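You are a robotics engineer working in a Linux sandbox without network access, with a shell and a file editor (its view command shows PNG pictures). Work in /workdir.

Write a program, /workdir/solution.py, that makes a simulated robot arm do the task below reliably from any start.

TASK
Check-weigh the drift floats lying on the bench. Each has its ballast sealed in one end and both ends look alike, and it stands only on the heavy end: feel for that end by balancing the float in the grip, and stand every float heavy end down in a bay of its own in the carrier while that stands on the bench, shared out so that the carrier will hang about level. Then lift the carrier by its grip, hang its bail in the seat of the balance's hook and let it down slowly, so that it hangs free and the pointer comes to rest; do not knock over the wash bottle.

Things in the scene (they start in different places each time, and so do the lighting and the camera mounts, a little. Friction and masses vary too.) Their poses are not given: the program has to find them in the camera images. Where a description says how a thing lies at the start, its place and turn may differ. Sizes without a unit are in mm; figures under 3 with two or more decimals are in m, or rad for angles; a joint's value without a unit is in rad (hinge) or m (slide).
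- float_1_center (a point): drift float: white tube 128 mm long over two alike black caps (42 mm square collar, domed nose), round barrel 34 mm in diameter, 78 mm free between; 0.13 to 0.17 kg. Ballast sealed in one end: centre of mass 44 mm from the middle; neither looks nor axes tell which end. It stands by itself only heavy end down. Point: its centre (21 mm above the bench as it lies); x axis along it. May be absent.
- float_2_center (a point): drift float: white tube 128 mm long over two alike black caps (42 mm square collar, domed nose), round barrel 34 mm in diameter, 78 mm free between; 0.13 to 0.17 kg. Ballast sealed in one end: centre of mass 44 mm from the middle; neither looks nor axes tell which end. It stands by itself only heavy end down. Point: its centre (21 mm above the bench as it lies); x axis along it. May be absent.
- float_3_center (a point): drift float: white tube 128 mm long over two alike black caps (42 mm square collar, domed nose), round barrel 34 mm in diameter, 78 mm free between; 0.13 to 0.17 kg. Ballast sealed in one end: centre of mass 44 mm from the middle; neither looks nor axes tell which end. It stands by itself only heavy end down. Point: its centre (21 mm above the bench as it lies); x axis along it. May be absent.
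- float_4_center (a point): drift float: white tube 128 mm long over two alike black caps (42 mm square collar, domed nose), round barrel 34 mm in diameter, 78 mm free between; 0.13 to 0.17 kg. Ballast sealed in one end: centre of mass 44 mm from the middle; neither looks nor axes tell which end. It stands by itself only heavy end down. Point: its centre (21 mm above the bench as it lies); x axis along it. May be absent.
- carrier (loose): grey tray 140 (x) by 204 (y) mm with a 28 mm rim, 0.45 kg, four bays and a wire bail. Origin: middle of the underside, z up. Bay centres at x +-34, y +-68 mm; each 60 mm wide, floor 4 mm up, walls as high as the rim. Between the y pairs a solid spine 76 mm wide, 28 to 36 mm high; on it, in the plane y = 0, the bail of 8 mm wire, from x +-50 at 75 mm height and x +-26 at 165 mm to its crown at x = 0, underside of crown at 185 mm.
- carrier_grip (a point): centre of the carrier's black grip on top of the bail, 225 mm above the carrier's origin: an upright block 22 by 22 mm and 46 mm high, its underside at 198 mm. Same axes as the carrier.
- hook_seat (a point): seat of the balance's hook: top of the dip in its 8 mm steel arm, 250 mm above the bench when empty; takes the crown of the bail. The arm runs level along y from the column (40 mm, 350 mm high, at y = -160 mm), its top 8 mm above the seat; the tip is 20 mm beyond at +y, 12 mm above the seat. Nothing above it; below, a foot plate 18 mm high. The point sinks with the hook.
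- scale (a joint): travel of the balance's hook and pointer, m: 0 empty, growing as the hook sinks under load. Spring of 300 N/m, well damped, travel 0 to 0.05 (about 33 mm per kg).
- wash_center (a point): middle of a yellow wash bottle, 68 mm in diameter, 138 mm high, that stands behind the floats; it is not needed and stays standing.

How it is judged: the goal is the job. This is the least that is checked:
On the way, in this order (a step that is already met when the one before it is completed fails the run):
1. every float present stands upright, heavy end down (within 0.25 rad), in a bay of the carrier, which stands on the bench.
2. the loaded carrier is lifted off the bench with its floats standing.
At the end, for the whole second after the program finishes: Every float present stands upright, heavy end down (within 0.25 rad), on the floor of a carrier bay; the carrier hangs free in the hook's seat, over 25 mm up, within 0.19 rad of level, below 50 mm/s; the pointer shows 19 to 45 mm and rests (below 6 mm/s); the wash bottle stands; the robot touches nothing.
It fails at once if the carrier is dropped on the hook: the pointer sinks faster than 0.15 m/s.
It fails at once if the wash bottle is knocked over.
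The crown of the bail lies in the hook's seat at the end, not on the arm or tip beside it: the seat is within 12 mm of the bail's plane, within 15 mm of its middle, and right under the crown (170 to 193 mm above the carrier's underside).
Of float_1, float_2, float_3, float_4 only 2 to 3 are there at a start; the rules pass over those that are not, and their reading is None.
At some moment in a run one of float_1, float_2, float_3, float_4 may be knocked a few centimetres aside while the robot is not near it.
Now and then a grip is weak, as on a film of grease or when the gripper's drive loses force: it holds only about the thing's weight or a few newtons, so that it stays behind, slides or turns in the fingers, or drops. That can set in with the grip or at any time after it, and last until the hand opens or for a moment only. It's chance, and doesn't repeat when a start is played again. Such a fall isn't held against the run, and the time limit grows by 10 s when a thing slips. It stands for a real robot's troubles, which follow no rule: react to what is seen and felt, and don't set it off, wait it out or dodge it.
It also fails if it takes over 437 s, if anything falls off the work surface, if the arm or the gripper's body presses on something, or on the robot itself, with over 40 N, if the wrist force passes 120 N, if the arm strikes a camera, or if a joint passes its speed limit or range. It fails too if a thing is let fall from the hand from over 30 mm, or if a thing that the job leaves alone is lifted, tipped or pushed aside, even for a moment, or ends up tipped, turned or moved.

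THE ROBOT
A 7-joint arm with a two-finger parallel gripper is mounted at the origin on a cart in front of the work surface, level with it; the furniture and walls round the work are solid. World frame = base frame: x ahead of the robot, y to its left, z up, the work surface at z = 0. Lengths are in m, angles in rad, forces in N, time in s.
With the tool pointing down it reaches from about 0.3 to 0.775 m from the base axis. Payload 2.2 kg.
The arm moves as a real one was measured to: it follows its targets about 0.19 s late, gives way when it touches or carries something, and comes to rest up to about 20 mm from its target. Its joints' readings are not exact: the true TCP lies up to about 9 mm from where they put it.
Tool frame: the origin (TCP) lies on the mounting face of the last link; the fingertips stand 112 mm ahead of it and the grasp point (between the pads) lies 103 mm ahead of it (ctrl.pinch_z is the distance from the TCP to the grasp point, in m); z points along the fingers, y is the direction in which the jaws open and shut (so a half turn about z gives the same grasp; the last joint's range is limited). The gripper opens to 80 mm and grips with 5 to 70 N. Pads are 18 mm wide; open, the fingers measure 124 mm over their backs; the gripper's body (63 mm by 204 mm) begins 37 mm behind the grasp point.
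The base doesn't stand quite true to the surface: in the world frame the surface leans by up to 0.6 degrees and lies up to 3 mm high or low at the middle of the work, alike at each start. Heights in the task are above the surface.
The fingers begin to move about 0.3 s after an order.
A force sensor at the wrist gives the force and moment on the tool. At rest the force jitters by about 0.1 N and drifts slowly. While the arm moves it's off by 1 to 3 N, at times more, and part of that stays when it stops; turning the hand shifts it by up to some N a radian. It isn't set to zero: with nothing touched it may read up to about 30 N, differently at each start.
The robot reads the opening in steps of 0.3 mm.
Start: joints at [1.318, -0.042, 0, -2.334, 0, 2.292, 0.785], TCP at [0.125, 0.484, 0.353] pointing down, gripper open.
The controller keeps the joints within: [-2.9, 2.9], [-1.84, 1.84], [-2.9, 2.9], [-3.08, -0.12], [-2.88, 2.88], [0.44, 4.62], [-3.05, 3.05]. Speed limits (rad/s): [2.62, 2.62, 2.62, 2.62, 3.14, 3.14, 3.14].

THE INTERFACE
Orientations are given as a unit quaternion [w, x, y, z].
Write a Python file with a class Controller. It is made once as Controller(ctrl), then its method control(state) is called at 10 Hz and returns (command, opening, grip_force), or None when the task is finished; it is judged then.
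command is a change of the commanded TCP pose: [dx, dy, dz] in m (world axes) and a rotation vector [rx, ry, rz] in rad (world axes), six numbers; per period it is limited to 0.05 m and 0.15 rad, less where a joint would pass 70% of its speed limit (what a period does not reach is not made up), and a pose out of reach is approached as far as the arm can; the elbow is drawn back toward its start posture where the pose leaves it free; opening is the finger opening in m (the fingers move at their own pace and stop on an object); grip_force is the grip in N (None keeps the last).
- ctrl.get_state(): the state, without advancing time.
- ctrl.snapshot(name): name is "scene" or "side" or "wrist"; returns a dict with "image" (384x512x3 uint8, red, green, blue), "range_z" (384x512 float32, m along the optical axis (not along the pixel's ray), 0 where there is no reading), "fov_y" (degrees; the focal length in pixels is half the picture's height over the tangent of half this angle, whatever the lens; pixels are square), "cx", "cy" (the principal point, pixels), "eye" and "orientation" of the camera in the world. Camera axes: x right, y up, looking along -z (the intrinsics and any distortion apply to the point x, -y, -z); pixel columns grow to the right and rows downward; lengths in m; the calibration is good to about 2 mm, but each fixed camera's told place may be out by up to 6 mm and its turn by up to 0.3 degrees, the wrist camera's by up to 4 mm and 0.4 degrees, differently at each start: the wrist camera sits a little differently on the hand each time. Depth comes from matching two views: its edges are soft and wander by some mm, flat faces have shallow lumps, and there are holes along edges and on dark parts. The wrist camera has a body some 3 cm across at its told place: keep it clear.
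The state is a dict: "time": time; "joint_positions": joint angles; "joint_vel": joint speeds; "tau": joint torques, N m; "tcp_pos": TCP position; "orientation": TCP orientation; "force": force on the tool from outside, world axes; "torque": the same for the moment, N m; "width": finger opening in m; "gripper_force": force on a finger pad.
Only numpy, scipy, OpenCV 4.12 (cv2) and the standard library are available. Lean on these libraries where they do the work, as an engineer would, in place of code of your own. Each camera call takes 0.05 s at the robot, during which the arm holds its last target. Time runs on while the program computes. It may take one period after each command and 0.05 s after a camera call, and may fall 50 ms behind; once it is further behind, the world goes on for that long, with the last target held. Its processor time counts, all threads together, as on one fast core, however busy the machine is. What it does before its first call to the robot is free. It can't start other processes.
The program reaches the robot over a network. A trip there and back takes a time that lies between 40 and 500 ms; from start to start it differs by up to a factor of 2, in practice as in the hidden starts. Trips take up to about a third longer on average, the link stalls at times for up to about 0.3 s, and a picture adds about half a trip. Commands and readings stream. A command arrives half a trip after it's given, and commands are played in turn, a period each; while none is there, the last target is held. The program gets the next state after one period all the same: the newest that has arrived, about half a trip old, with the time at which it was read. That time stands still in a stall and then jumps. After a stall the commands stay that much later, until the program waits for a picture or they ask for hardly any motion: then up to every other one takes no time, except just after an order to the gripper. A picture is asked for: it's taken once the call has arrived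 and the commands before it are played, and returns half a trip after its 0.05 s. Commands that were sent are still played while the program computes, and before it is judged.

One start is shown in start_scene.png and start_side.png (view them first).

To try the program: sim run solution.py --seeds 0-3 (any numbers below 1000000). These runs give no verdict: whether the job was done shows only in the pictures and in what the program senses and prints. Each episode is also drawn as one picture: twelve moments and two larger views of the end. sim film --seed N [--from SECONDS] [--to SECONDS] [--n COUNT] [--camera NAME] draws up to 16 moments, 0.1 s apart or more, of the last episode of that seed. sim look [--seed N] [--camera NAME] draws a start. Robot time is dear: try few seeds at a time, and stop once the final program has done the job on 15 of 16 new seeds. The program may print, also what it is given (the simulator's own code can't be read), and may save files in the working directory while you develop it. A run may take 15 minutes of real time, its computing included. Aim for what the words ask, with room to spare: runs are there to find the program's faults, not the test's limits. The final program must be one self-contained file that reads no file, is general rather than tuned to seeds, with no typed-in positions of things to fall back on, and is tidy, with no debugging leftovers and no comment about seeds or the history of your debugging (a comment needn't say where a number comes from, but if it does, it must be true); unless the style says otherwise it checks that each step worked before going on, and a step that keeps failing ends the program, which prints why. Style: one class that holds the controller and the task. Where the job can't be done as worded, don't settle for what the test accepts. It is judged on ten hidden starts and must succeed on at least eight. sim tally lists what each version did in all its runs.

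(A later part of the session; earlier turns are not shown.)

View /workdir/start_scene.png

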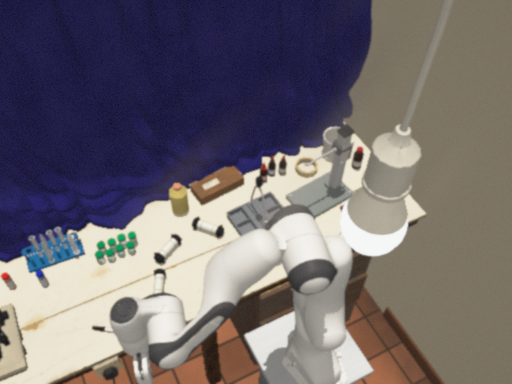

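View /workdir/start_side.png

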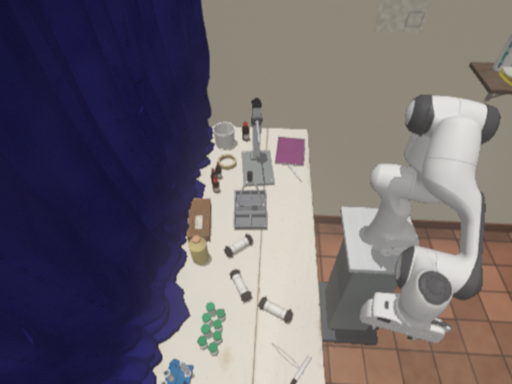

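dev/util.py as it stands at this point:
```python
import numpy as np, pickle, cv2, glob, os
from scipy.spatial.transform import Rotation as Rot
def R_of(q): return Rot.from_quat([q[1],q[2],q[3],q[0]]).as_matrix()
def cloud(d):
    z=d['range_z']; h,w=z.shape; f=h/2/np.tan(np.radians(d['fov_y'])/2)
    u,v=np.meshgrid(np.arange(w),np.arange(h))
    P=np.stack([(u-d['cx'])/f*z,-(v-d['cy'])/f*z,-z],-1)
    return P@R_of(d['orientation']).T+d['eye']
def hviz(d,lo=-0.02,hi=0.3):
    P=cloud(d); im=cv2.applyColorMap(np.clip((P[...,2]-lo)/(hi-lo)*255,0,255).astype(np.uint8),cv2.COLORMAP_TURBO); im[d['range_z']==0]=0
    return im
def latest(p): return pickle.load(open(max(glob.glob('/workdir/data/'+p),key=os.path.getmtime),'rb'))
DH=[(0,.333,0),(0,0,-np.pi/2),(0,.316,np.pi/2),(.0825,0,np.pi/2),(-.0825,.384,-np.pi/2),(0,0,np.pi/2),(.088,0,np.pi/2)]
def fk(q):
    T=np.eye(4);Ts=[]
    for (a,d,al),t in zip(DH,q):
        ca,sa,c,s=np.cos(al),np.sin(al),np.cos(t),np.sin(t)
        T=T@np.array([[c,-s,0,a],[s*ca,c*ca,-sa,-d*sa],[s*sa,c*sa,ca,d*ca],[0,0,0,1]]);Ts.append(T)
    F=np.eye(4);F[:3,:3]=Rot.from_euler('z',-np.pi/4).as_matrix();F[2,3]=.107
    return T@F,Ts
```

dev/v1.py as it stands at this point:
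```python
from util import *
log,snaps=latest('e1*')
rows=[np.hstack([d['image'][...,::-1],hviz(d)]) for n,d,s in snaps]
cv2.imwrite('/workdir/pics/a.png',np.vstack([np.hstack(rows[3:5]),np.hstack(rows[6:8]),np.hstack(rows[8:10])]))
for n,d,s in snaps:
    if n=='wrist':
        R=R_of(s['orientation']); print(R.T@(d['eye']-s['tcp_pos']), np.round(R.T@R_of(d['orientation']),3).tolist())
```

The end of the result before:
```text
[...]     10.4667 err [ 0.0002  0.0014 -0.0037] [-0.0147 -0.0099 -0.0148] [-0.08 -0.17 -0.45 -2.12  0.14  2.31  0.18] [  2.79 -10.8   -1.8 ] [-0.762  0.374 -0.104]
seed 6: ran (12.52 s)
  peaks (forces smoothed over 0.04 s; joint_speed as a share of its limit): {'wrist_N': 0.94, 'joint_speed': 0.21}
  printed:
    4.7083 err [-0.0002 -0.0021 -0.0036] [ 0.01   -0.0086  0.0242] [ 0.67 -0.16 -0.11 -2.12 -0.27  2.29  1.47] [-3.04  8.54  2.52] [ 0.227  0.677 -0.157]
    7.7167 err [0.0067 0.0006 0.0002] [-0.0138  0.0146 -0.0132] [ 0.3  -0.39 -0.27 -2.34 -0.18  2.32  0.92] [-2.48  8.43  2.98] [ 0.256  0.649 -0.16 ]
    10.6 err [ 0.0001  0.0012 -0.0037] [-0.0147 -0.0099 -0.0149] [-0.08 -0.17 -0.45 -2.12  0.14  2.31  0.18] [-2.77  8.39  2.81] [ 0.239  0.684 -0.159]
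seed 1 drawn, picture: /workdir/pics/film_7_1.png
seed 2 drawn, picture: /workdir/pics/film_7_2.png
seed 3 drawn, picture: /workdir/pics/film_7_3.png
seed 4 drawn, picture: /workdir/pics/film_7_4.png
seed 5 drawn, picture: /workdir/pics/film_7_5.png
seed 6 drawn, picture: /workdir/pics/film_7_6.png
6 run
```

```bash
cd /workdir/dev; cat > v3.py <<'EOF'
from util import *
fs=sorted(glob.glob('/workdir/data/e2*'),key=os.path.getmtime)
rows=[]
for f in fs:
    log,snaps=pickle.load(open(f,'rb'))
    H=np.zeros((330,560))-1; C=np.zeros((330,560,3),np.uint8)
    Ps=[];Cs=[]
    for n,d,s in snaps[1:]:
        P=cloud(d); m=d['range_z']>0.16; Ps.append(P[m]); Cs.append(d['image'][m][:,::-1])
    P=np.vstack(Ps);c=np.vstack(Cs); o=np.argsort(P[:,2]);P=P[o];c=c[o]
    r=((0.86-P[:,0])/0.002).astype(int); k=((0.56-P[:,1])/0.002).astype(int); m=(r>=0)&(r<330)&(k>=0)&(k<560)
    H[r[m],k[m]]=P[m,2]; C[r[m],k[m]]=c[m]
    im=cv2.applyColorMap(np.clip((H+.02)/.3*255,0,255).astype(np.uint8),cv2.COLORMAP_TURBO)
    for x in np.arange(.3,.85,.1): cv2.line(im,(0,int((.86-x)/.002)),(560,int((.86-x)/.002)),(0,0,0)); cv2.putText(im,'%.1f'%x,(0,int((.86-x)/.002)),0,.4,(255,255,255))
    for y in np.arange(-.5,.55,.1): cv2.line(im,(int((.56-y)/.002),0),(int((.56-y)/.002),330),(0,0,0)); cv2.putText(im,'%.1f'%y,(int((.56-y)/.002),325),0,.4,(255,255,255))
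    rows.append(np.hstack([C,im]))
cv2.imwrite('/workdir/pics/a.png',np.hstack([np.vstack(rows[:3]),np.vstack(rows[3:])]))
log,snaps=pickle.load(open(fs[0],'rb'))
cv2.imwrite('/workdir/pics/b.png',np.vstack([np.hstack([d['image'][...,::-1] for n,d,s in snaps[1:]]),np.hstack([hviz(d) for n,d,s in snaps[1:]])]))
EOF
python3 v3.py
```

View /workdir/pics/a.png

View /workdir/pics/b.png

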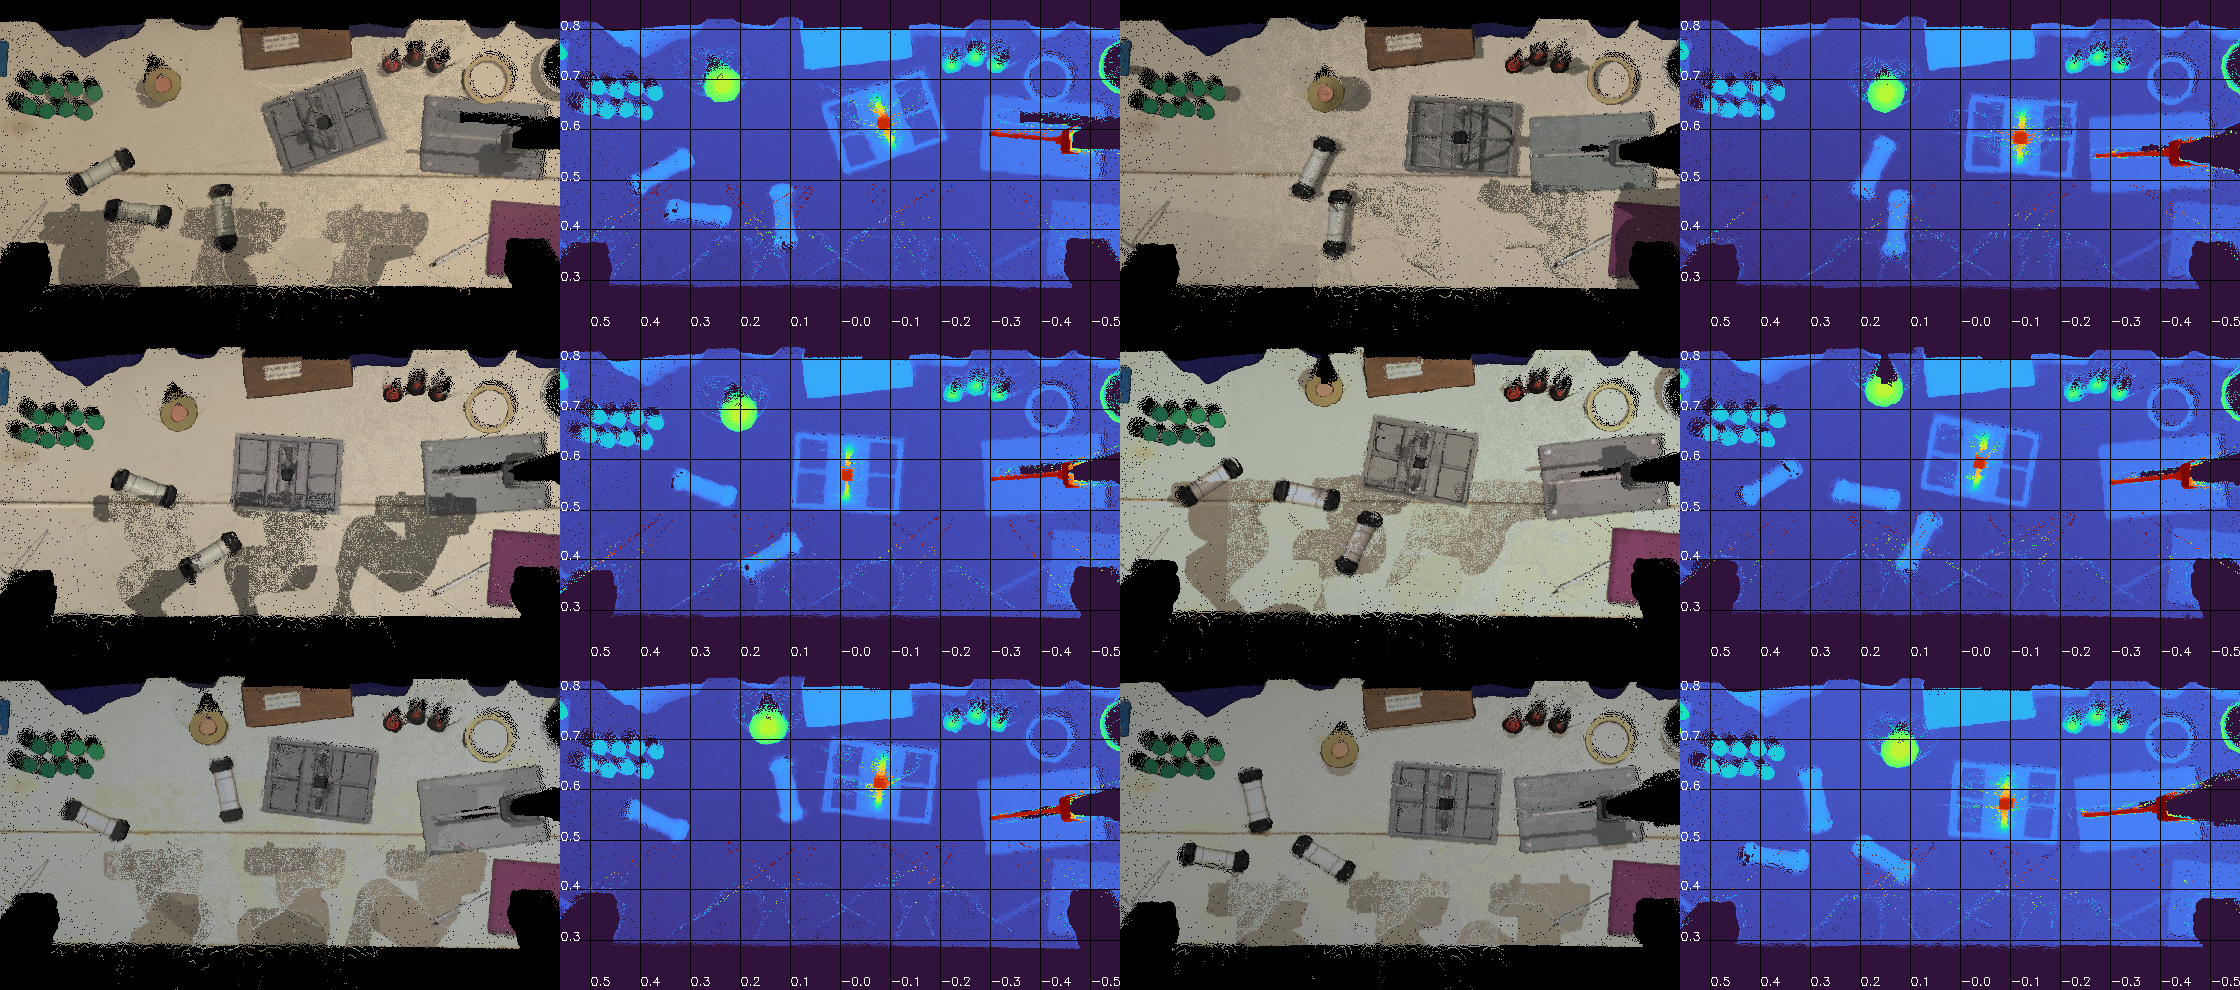

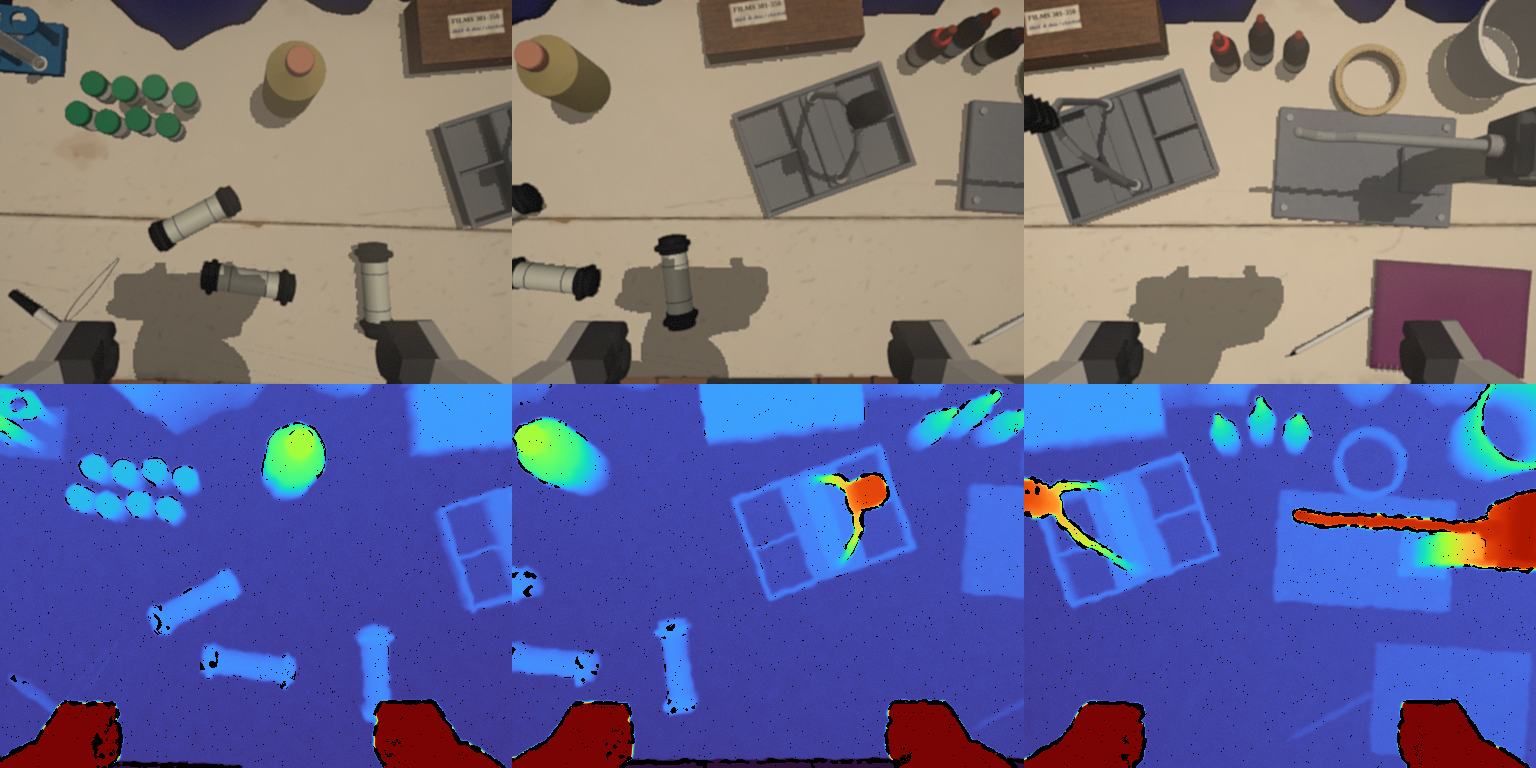

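```bash
cd /workdir; cat > dev/explore3.py <<'EOF'
import numpy as np, pickle, time, cv2
exec(open('/workdir/dev/util.py').read())
np.set_printoptions(suppress=True,precision=4,linewidth=200)
def ori(yaw,pitch): return Rot.from_euler('ZY',[yaw,-pitch]).as_matrix()@np.diag([1.,-1,-1])
class Controller:
    def __init__(s,ctrl):
        s.c=ctrl; s.st=ctrl.get_state()
        s.p=np.array(s.st['tcp_pos']); s.R=R_of(s.st['orientation'])
        s.ref=np.r_[s.p+s.R[:,2]*.1034,np.arctan2(s.R[1,0],s.R[0,0]),0]; s.b=np.zeros(6); s.w=.08; s.f=50
        s.log=[]; s.snaps=[]; s.g=s.run()
    def control(s,st):
        s.st=st; s.log.append((st,s.ref.copy(),s.b.copy(),s.err()))
        try: next(s.g)
        except StopIteration:
            pickle.dump((s.log,s.snaps),open('/workdir/data/e3_%d.pkl'%int(time.time()*1000%1e8),'wb')); return None
        R=Rot.from_rotvec(s.b[3:]).as_matrix()@ori(*s.ref[3:]); p=s.ref[:3]+s.b[:3]-R[:,2]*.1034
        d=np.r_[p-s.p,Rot.from_matrix(R@s.R.T).as_rotvec()]; s.p=p; s.R=R
        return d,s.w,s.f
    def err(s):
        R=R_of(s.st['orientation']); return np.r_[s.ref[:3]-s.st['tcp_pos']-R[:,2]*.1034,Rot.from_matrix(ori(*s.ref[3:])@R.T).as_rotvec()]
    def wait(s,n):
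        for i in range(n): yield
    def move(s,t,v=0.25,k=0):
        t=np.array(t); a=s.ref.copy()
        n=int(max(np.linalg.norm(t[:3]-a[:3])/v,np.linalg.norm(t[3:]-a[3:])/0.9)*15)+4
        for i in range(1,n+1):
            u=i/n; s.ref=a+(t-a)*u*u*(3-2*u); yield
        yield from s.wait(10); print('%.1f'%s.st['time'],'err',s.err(),np.round(s.st['joint_positions'],2))
        for i in range(k):
            s.b+=s.err(); yield from s.wait(10); print('     err',s.err())
    def ft(s,l):
        a=[]
        for i in range(8):
            a.append(np.r_[s.st['force'],s.st['torque']]); yield
        print(l,np.mean(a,0),s.st['width'],s.st['gripper_force'])
    def snap(s,n='wrist'):
        d=s.c.snapshot(n); s.snaps.append((n,d,s.st)); return d
    def find(s,c):
        d=s.snap(); P=cloud(d)[d['range_z']>0.14]; z0=np.median(P[np.linalg.norm(P[:,:2]-c,axis=1)<.12,2])
        Q=P[(np.linalg.norm(P[:,:2]-c,axis=1)<.085)&(P[:,2]>z0+.024)&(P[:,2]<.06)]
        (x,y),(a,b),an=cv2.minAreaRect((Q[:,:2]*1000).astype(np.float32)); an=np.radians(an if a>b else an+90)%np.pi
        print('float',x,y,a,b,an,z0); return np.array([x/1000,y/1000,z0+.021]),an
    def run(s):
        yield from s.move([.5,.27,.2,1.27,.38]); c,an=s.find([.545,.275]); e=np.array([np.cos(an),np.sin(an),0])
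        yield from s.move([*(c-e*.04+[0,0,.07]),an,.38]); s.snap()
        yield from s.move([*(c+[0,0,.06]),an,0],k=3); s.snap()
        yield from s.move([*c,an,0],v=.08,k=3); s.snap(); yield from s.ft('open')
        s.w=0; yield from s.wait(18); yield from s.ft('closed'); s.snap()
        yield from s.move([*(c+[0,0,.025]),an,0],v=.05); yield from s.ft('lifted'); s.snap(); print('e',e)
        yield from s.move([*c,an,0],v=.05); yield from s.ft('down'); s.w=.08; yield from s.wait(15); yield from s.ft('open')
        yield from s.move([*(c+e*.022+[0,0,.002]),an,-.52],v=.05,k=2); s.snap(); s.snap('side')
        s.w=0; yield from s.wait(18); yield from s.ft('closed'); s.snap()
        yield from s.move([*(c+[0,0,.1]),an,-.52]); s.snap(); yield from s.ft('up')
        yield from s.move([.45,.05,.16,0,1.05],k=2); s.snap(); s.snap('side'); yield from s.ft('up')
        yield from s.move([.5,.055,.145,0,1.05],k=2); s.snap();
        yield from s.move([.45,.15,.15,0,1.05]);
        yield from s.move([.45,.15,.095,0,1.05],v=.05,k=1); yield from s.ft('above')
        f0=s.st['force'][2]
        while s.st['force'][2]-f0<3 and s.ref[2]>.06: s.ref[2]-=.001; yield
        yield from s.wait(8); yield from s.ft('touch'); print(s.ref,s.err()); s.snap()
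        s.w=.08; yield from s.wait(15); s.snap()
        yield from s.move([.40,.15,.13,0,1.05]); s.snap(); 
        yield from s.move([.40,.15,.2,0,.38]); s.snap(); s.snap()
        yield from s.move([.46,-.01,.33,0,.6]); s.snap()
        yield from s.move([.46,-.3,.31,0,.9]); s.snap()
        yield from s.move([.52,-.3,.33,0,.38]); s.snap()
EOF
sim run dev/explore3.py --seeds 2; cat > dev/v4.py <<'EOF'
from util import *
log,snaps=latest('e3*')
ims=[d['image'][...,::-1] for n,d,s in snaps]
def dv(d):
    im=cv2.applyColorMap(np.clip(d['range_z']/.35*255,0,255).astype(np.uint8),cv2.COLORMAP_TURBO); im[d['range_z']==0]=0; return im
for nm,ims in(('a',ims),('b',[dv(d) for n,d,s in snaps])):
    while len(ims)%4: ims.append(ims[0]*0)
    cv2.imwrite('/workdir/pics/%s.png'%nm,np.vstack([np.hstack(ims[i:i+4]) for i in range(0,len(ims),4)]))
EOF
cd dev; python3 v4.py
```

View /workdir/pics/a.png

View /workdir/pics/b.png

```text
seed 2: ran (89.88 s)
  peaks (forces smoothed over 0.04 s; joint_speed as a share of its limit): {'wrist_N': 1.18, 'joint_speed': 0.73}
  printed:
    3.8 err [0.0016 0.0023 0.0016 0.0085 0.0098 0.0125] [ 0.68  0.16 -0.2  -2.31  0.65  2.66 -0.54]
    float 577.1177978515625 196.865966796875 2.891516923904419 0.0 0.7142350369611137 -0.002084424037490845
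    6.8 err [ 0.0031  0.001   0.0003 -0.0028 -0.0047 -0.0177] [ 0.31  0.42  0.07 -2.28  0.91  3.   -0.47]
    9.4 err [ 0.0009  0.001   0.0016 -0.0089  0.0214 -0.0141] [ 0.54  0.56 -0.21 -2.01  0.21  2.57  0.25]
         err [-0.0006 -0.0003 -0.0001 -0.0027  0.0002 -0.0003]
         err [-0.0002 -0.      0.0014 -0.0001 -0.0032  0.0003]
         err [-0.0005 -0.0002  0.0016  0.0006 -0.0037  0.    ]
    15.6 err [ 0.0043  0.0017 -0.004   0.0087 -0.027   0.001 ] [ 0.36  0.67 -0.03 -1.95  0.04  2.6   0.37]
         err [ 0.0001  0.0001  0.0003  0.0013 -0.0008 -0.0003]
         err [-0.0003 -0.      0.0001 -0.0001 -0.0001  0.0003]
         err [-0.0003 -0.0001  0.0001  0.      0.0001  0.0001]
    open [ -0.9749  -3.831  -12.4359   0.1621   0.1177  -0.0585] 0.07995200000000001 0.0
    closed [ -1.0386  -3.8948 -12.4563   0.1628   0.1147  -0.0636] 0.000608 0.0
    25.6 err [-0.0103 -0.0036  0.0082 -0.0102  0.0288  0.0001] [ 0.35  0.66 -0.02 -1.94  0.02  2.64  0.39]
    lifted [ -1.0115  -3.9065 -12.6117   0.1461   0.1641  -0.0645] 0.000608 0.0
    e [0.7556 0.655  0.    ]
    29.1 err [-0.0017 -0.0006 -0.0002 -0.0006  0.0023 -0.0003] [ 0.34  0.69 -0.02 -1.95  0.02  2.64  0.39]
    down [ -0.76    -3.8047 -12.2403   0.1742   0.0975  -0.0443] 0.000608 0.0
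    open [ -0.7919  -3.8765 -12.3033   0.1716   0.0977  -0.0441] 0.07995200000000001 0.0
    34.4 err [-0.0033 -0.0025  0.0037 -0.0366  0.0165  0.0064] [ 0.43  0.98 -0.07 -1.32 -0.08  1.84  0.5 ]
         err [ 0.0001 -0.0005 -0.0008 -0.0014 -0.0002 -0.0005]
         err [-0.0001  0.0006  0.0003  0.0006 -0.0006  0.0003]
    closed [ -0.7119  -3.5132 -12.4047   0.633   -0.4227  -0.0541] 0.000608 0.0
    43.1 err [-0.0085 -0.0027  0.0054  0.0148  0.0033  0.0144] [ 0.45  0.79 -0.08 -1.42 -0.12  1.7   0.5 ]
    up [ -0.69    -3.5918 -12.4577   0.6429  -0.4335  -0.046 ] 0.000608 0.0
    48.7 err [-0.0028  0.0027 -0.0008  0.0569 -0.0188 -0.0089] [ 0.31  0.43 -0.09 -2.86  0.21  4.31  0.8 ]
         err [-0.0007  0.0019 -0.0012  0.0078  0.003   0.0171]
         err [-0.0003 -0.0031 -0.0003 -0.0022  0.001  -0.0008]
    up [ -1.9684  -3.8244 -13.0945   0.228    1.1843  -0.009 ] 0.000608 0.0
    54.6 err [ 0.006  -0.0042 -0.0025 -0.0033  0.0208 -0.004 ] [ 0.31  0.54 -0.1  -2.71  0.17  4.31  0.87]
         err [-0.0003  0.0004  0.0007 -0.0019  0.0032  0.0014]
         err [-0.0002  0.0005  0.0014 -0.0017  0.0005  0.0016]
    59.2 err [-0.0085  0.0004  0.0046  0.0016  0.0061 -0.009 ] [ 0.62  0.53 -0.07 -2.72  0.51  4.28  0.88]
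    62.2 err [-0.0026  0.0031  0.0004 -0.0002 -0.0237  0.006 ] [ 0.83  0.72 -0.27 -2.68  0.46  4.28  1.09]
         err [ 0.0002 -0.0011  0.0014 -0.0018 -0.0071 -0.0057]
    above [ -1.9173  -3.9438 -12.9573   0.2249   1.1844  -0.0089] 0.000608 0.0
    touch [ -1.9246  -3.7652 -12.9796   0.2325   1.1795  -0.0105] 0.000608 0.0
    [0.45 0.15 0.06 0.   1.05] [-0.0002 -0.0004  0.0005 -0.001  -0.0017 -0.0001]
    74.0 err [-0.0035 -0.0044  0.0042 -0.0273  0.0219 -0.0115] [ 1.12  0.67 -0.43 -2.84  0.51  4.33  1.26]
    77.1 err [-0.0058  0.0152  0.0087  0.0412  0.1402  0.0119] [ 1.11  0.05 -0.44 -2.52  2.05  3.51 -0.68]
    81.0 err [-0.0091  0.0124  0.0118  0.0332  0.1327  0.0175] [ 0.99 -0.33 -0.74 -2.45  1.99  3.57 -1.19]
    84.8 err [0.0002 0.0125 0.0045 0.0376 0.1259 0.0417] [ 0.85 -0.78 -1.39 -2.59  0.55  3.36 -0.64]
    87.7 err [-0.0054  0.0118  0.0121  0.0559  0.1342  0.012 ] [ 1.18 -0.15 -1.72 -2.24  0.18  2.72  0.06]
seed 2 drawn, picture: /workdir/pics/film_8_2.png
1 run
```

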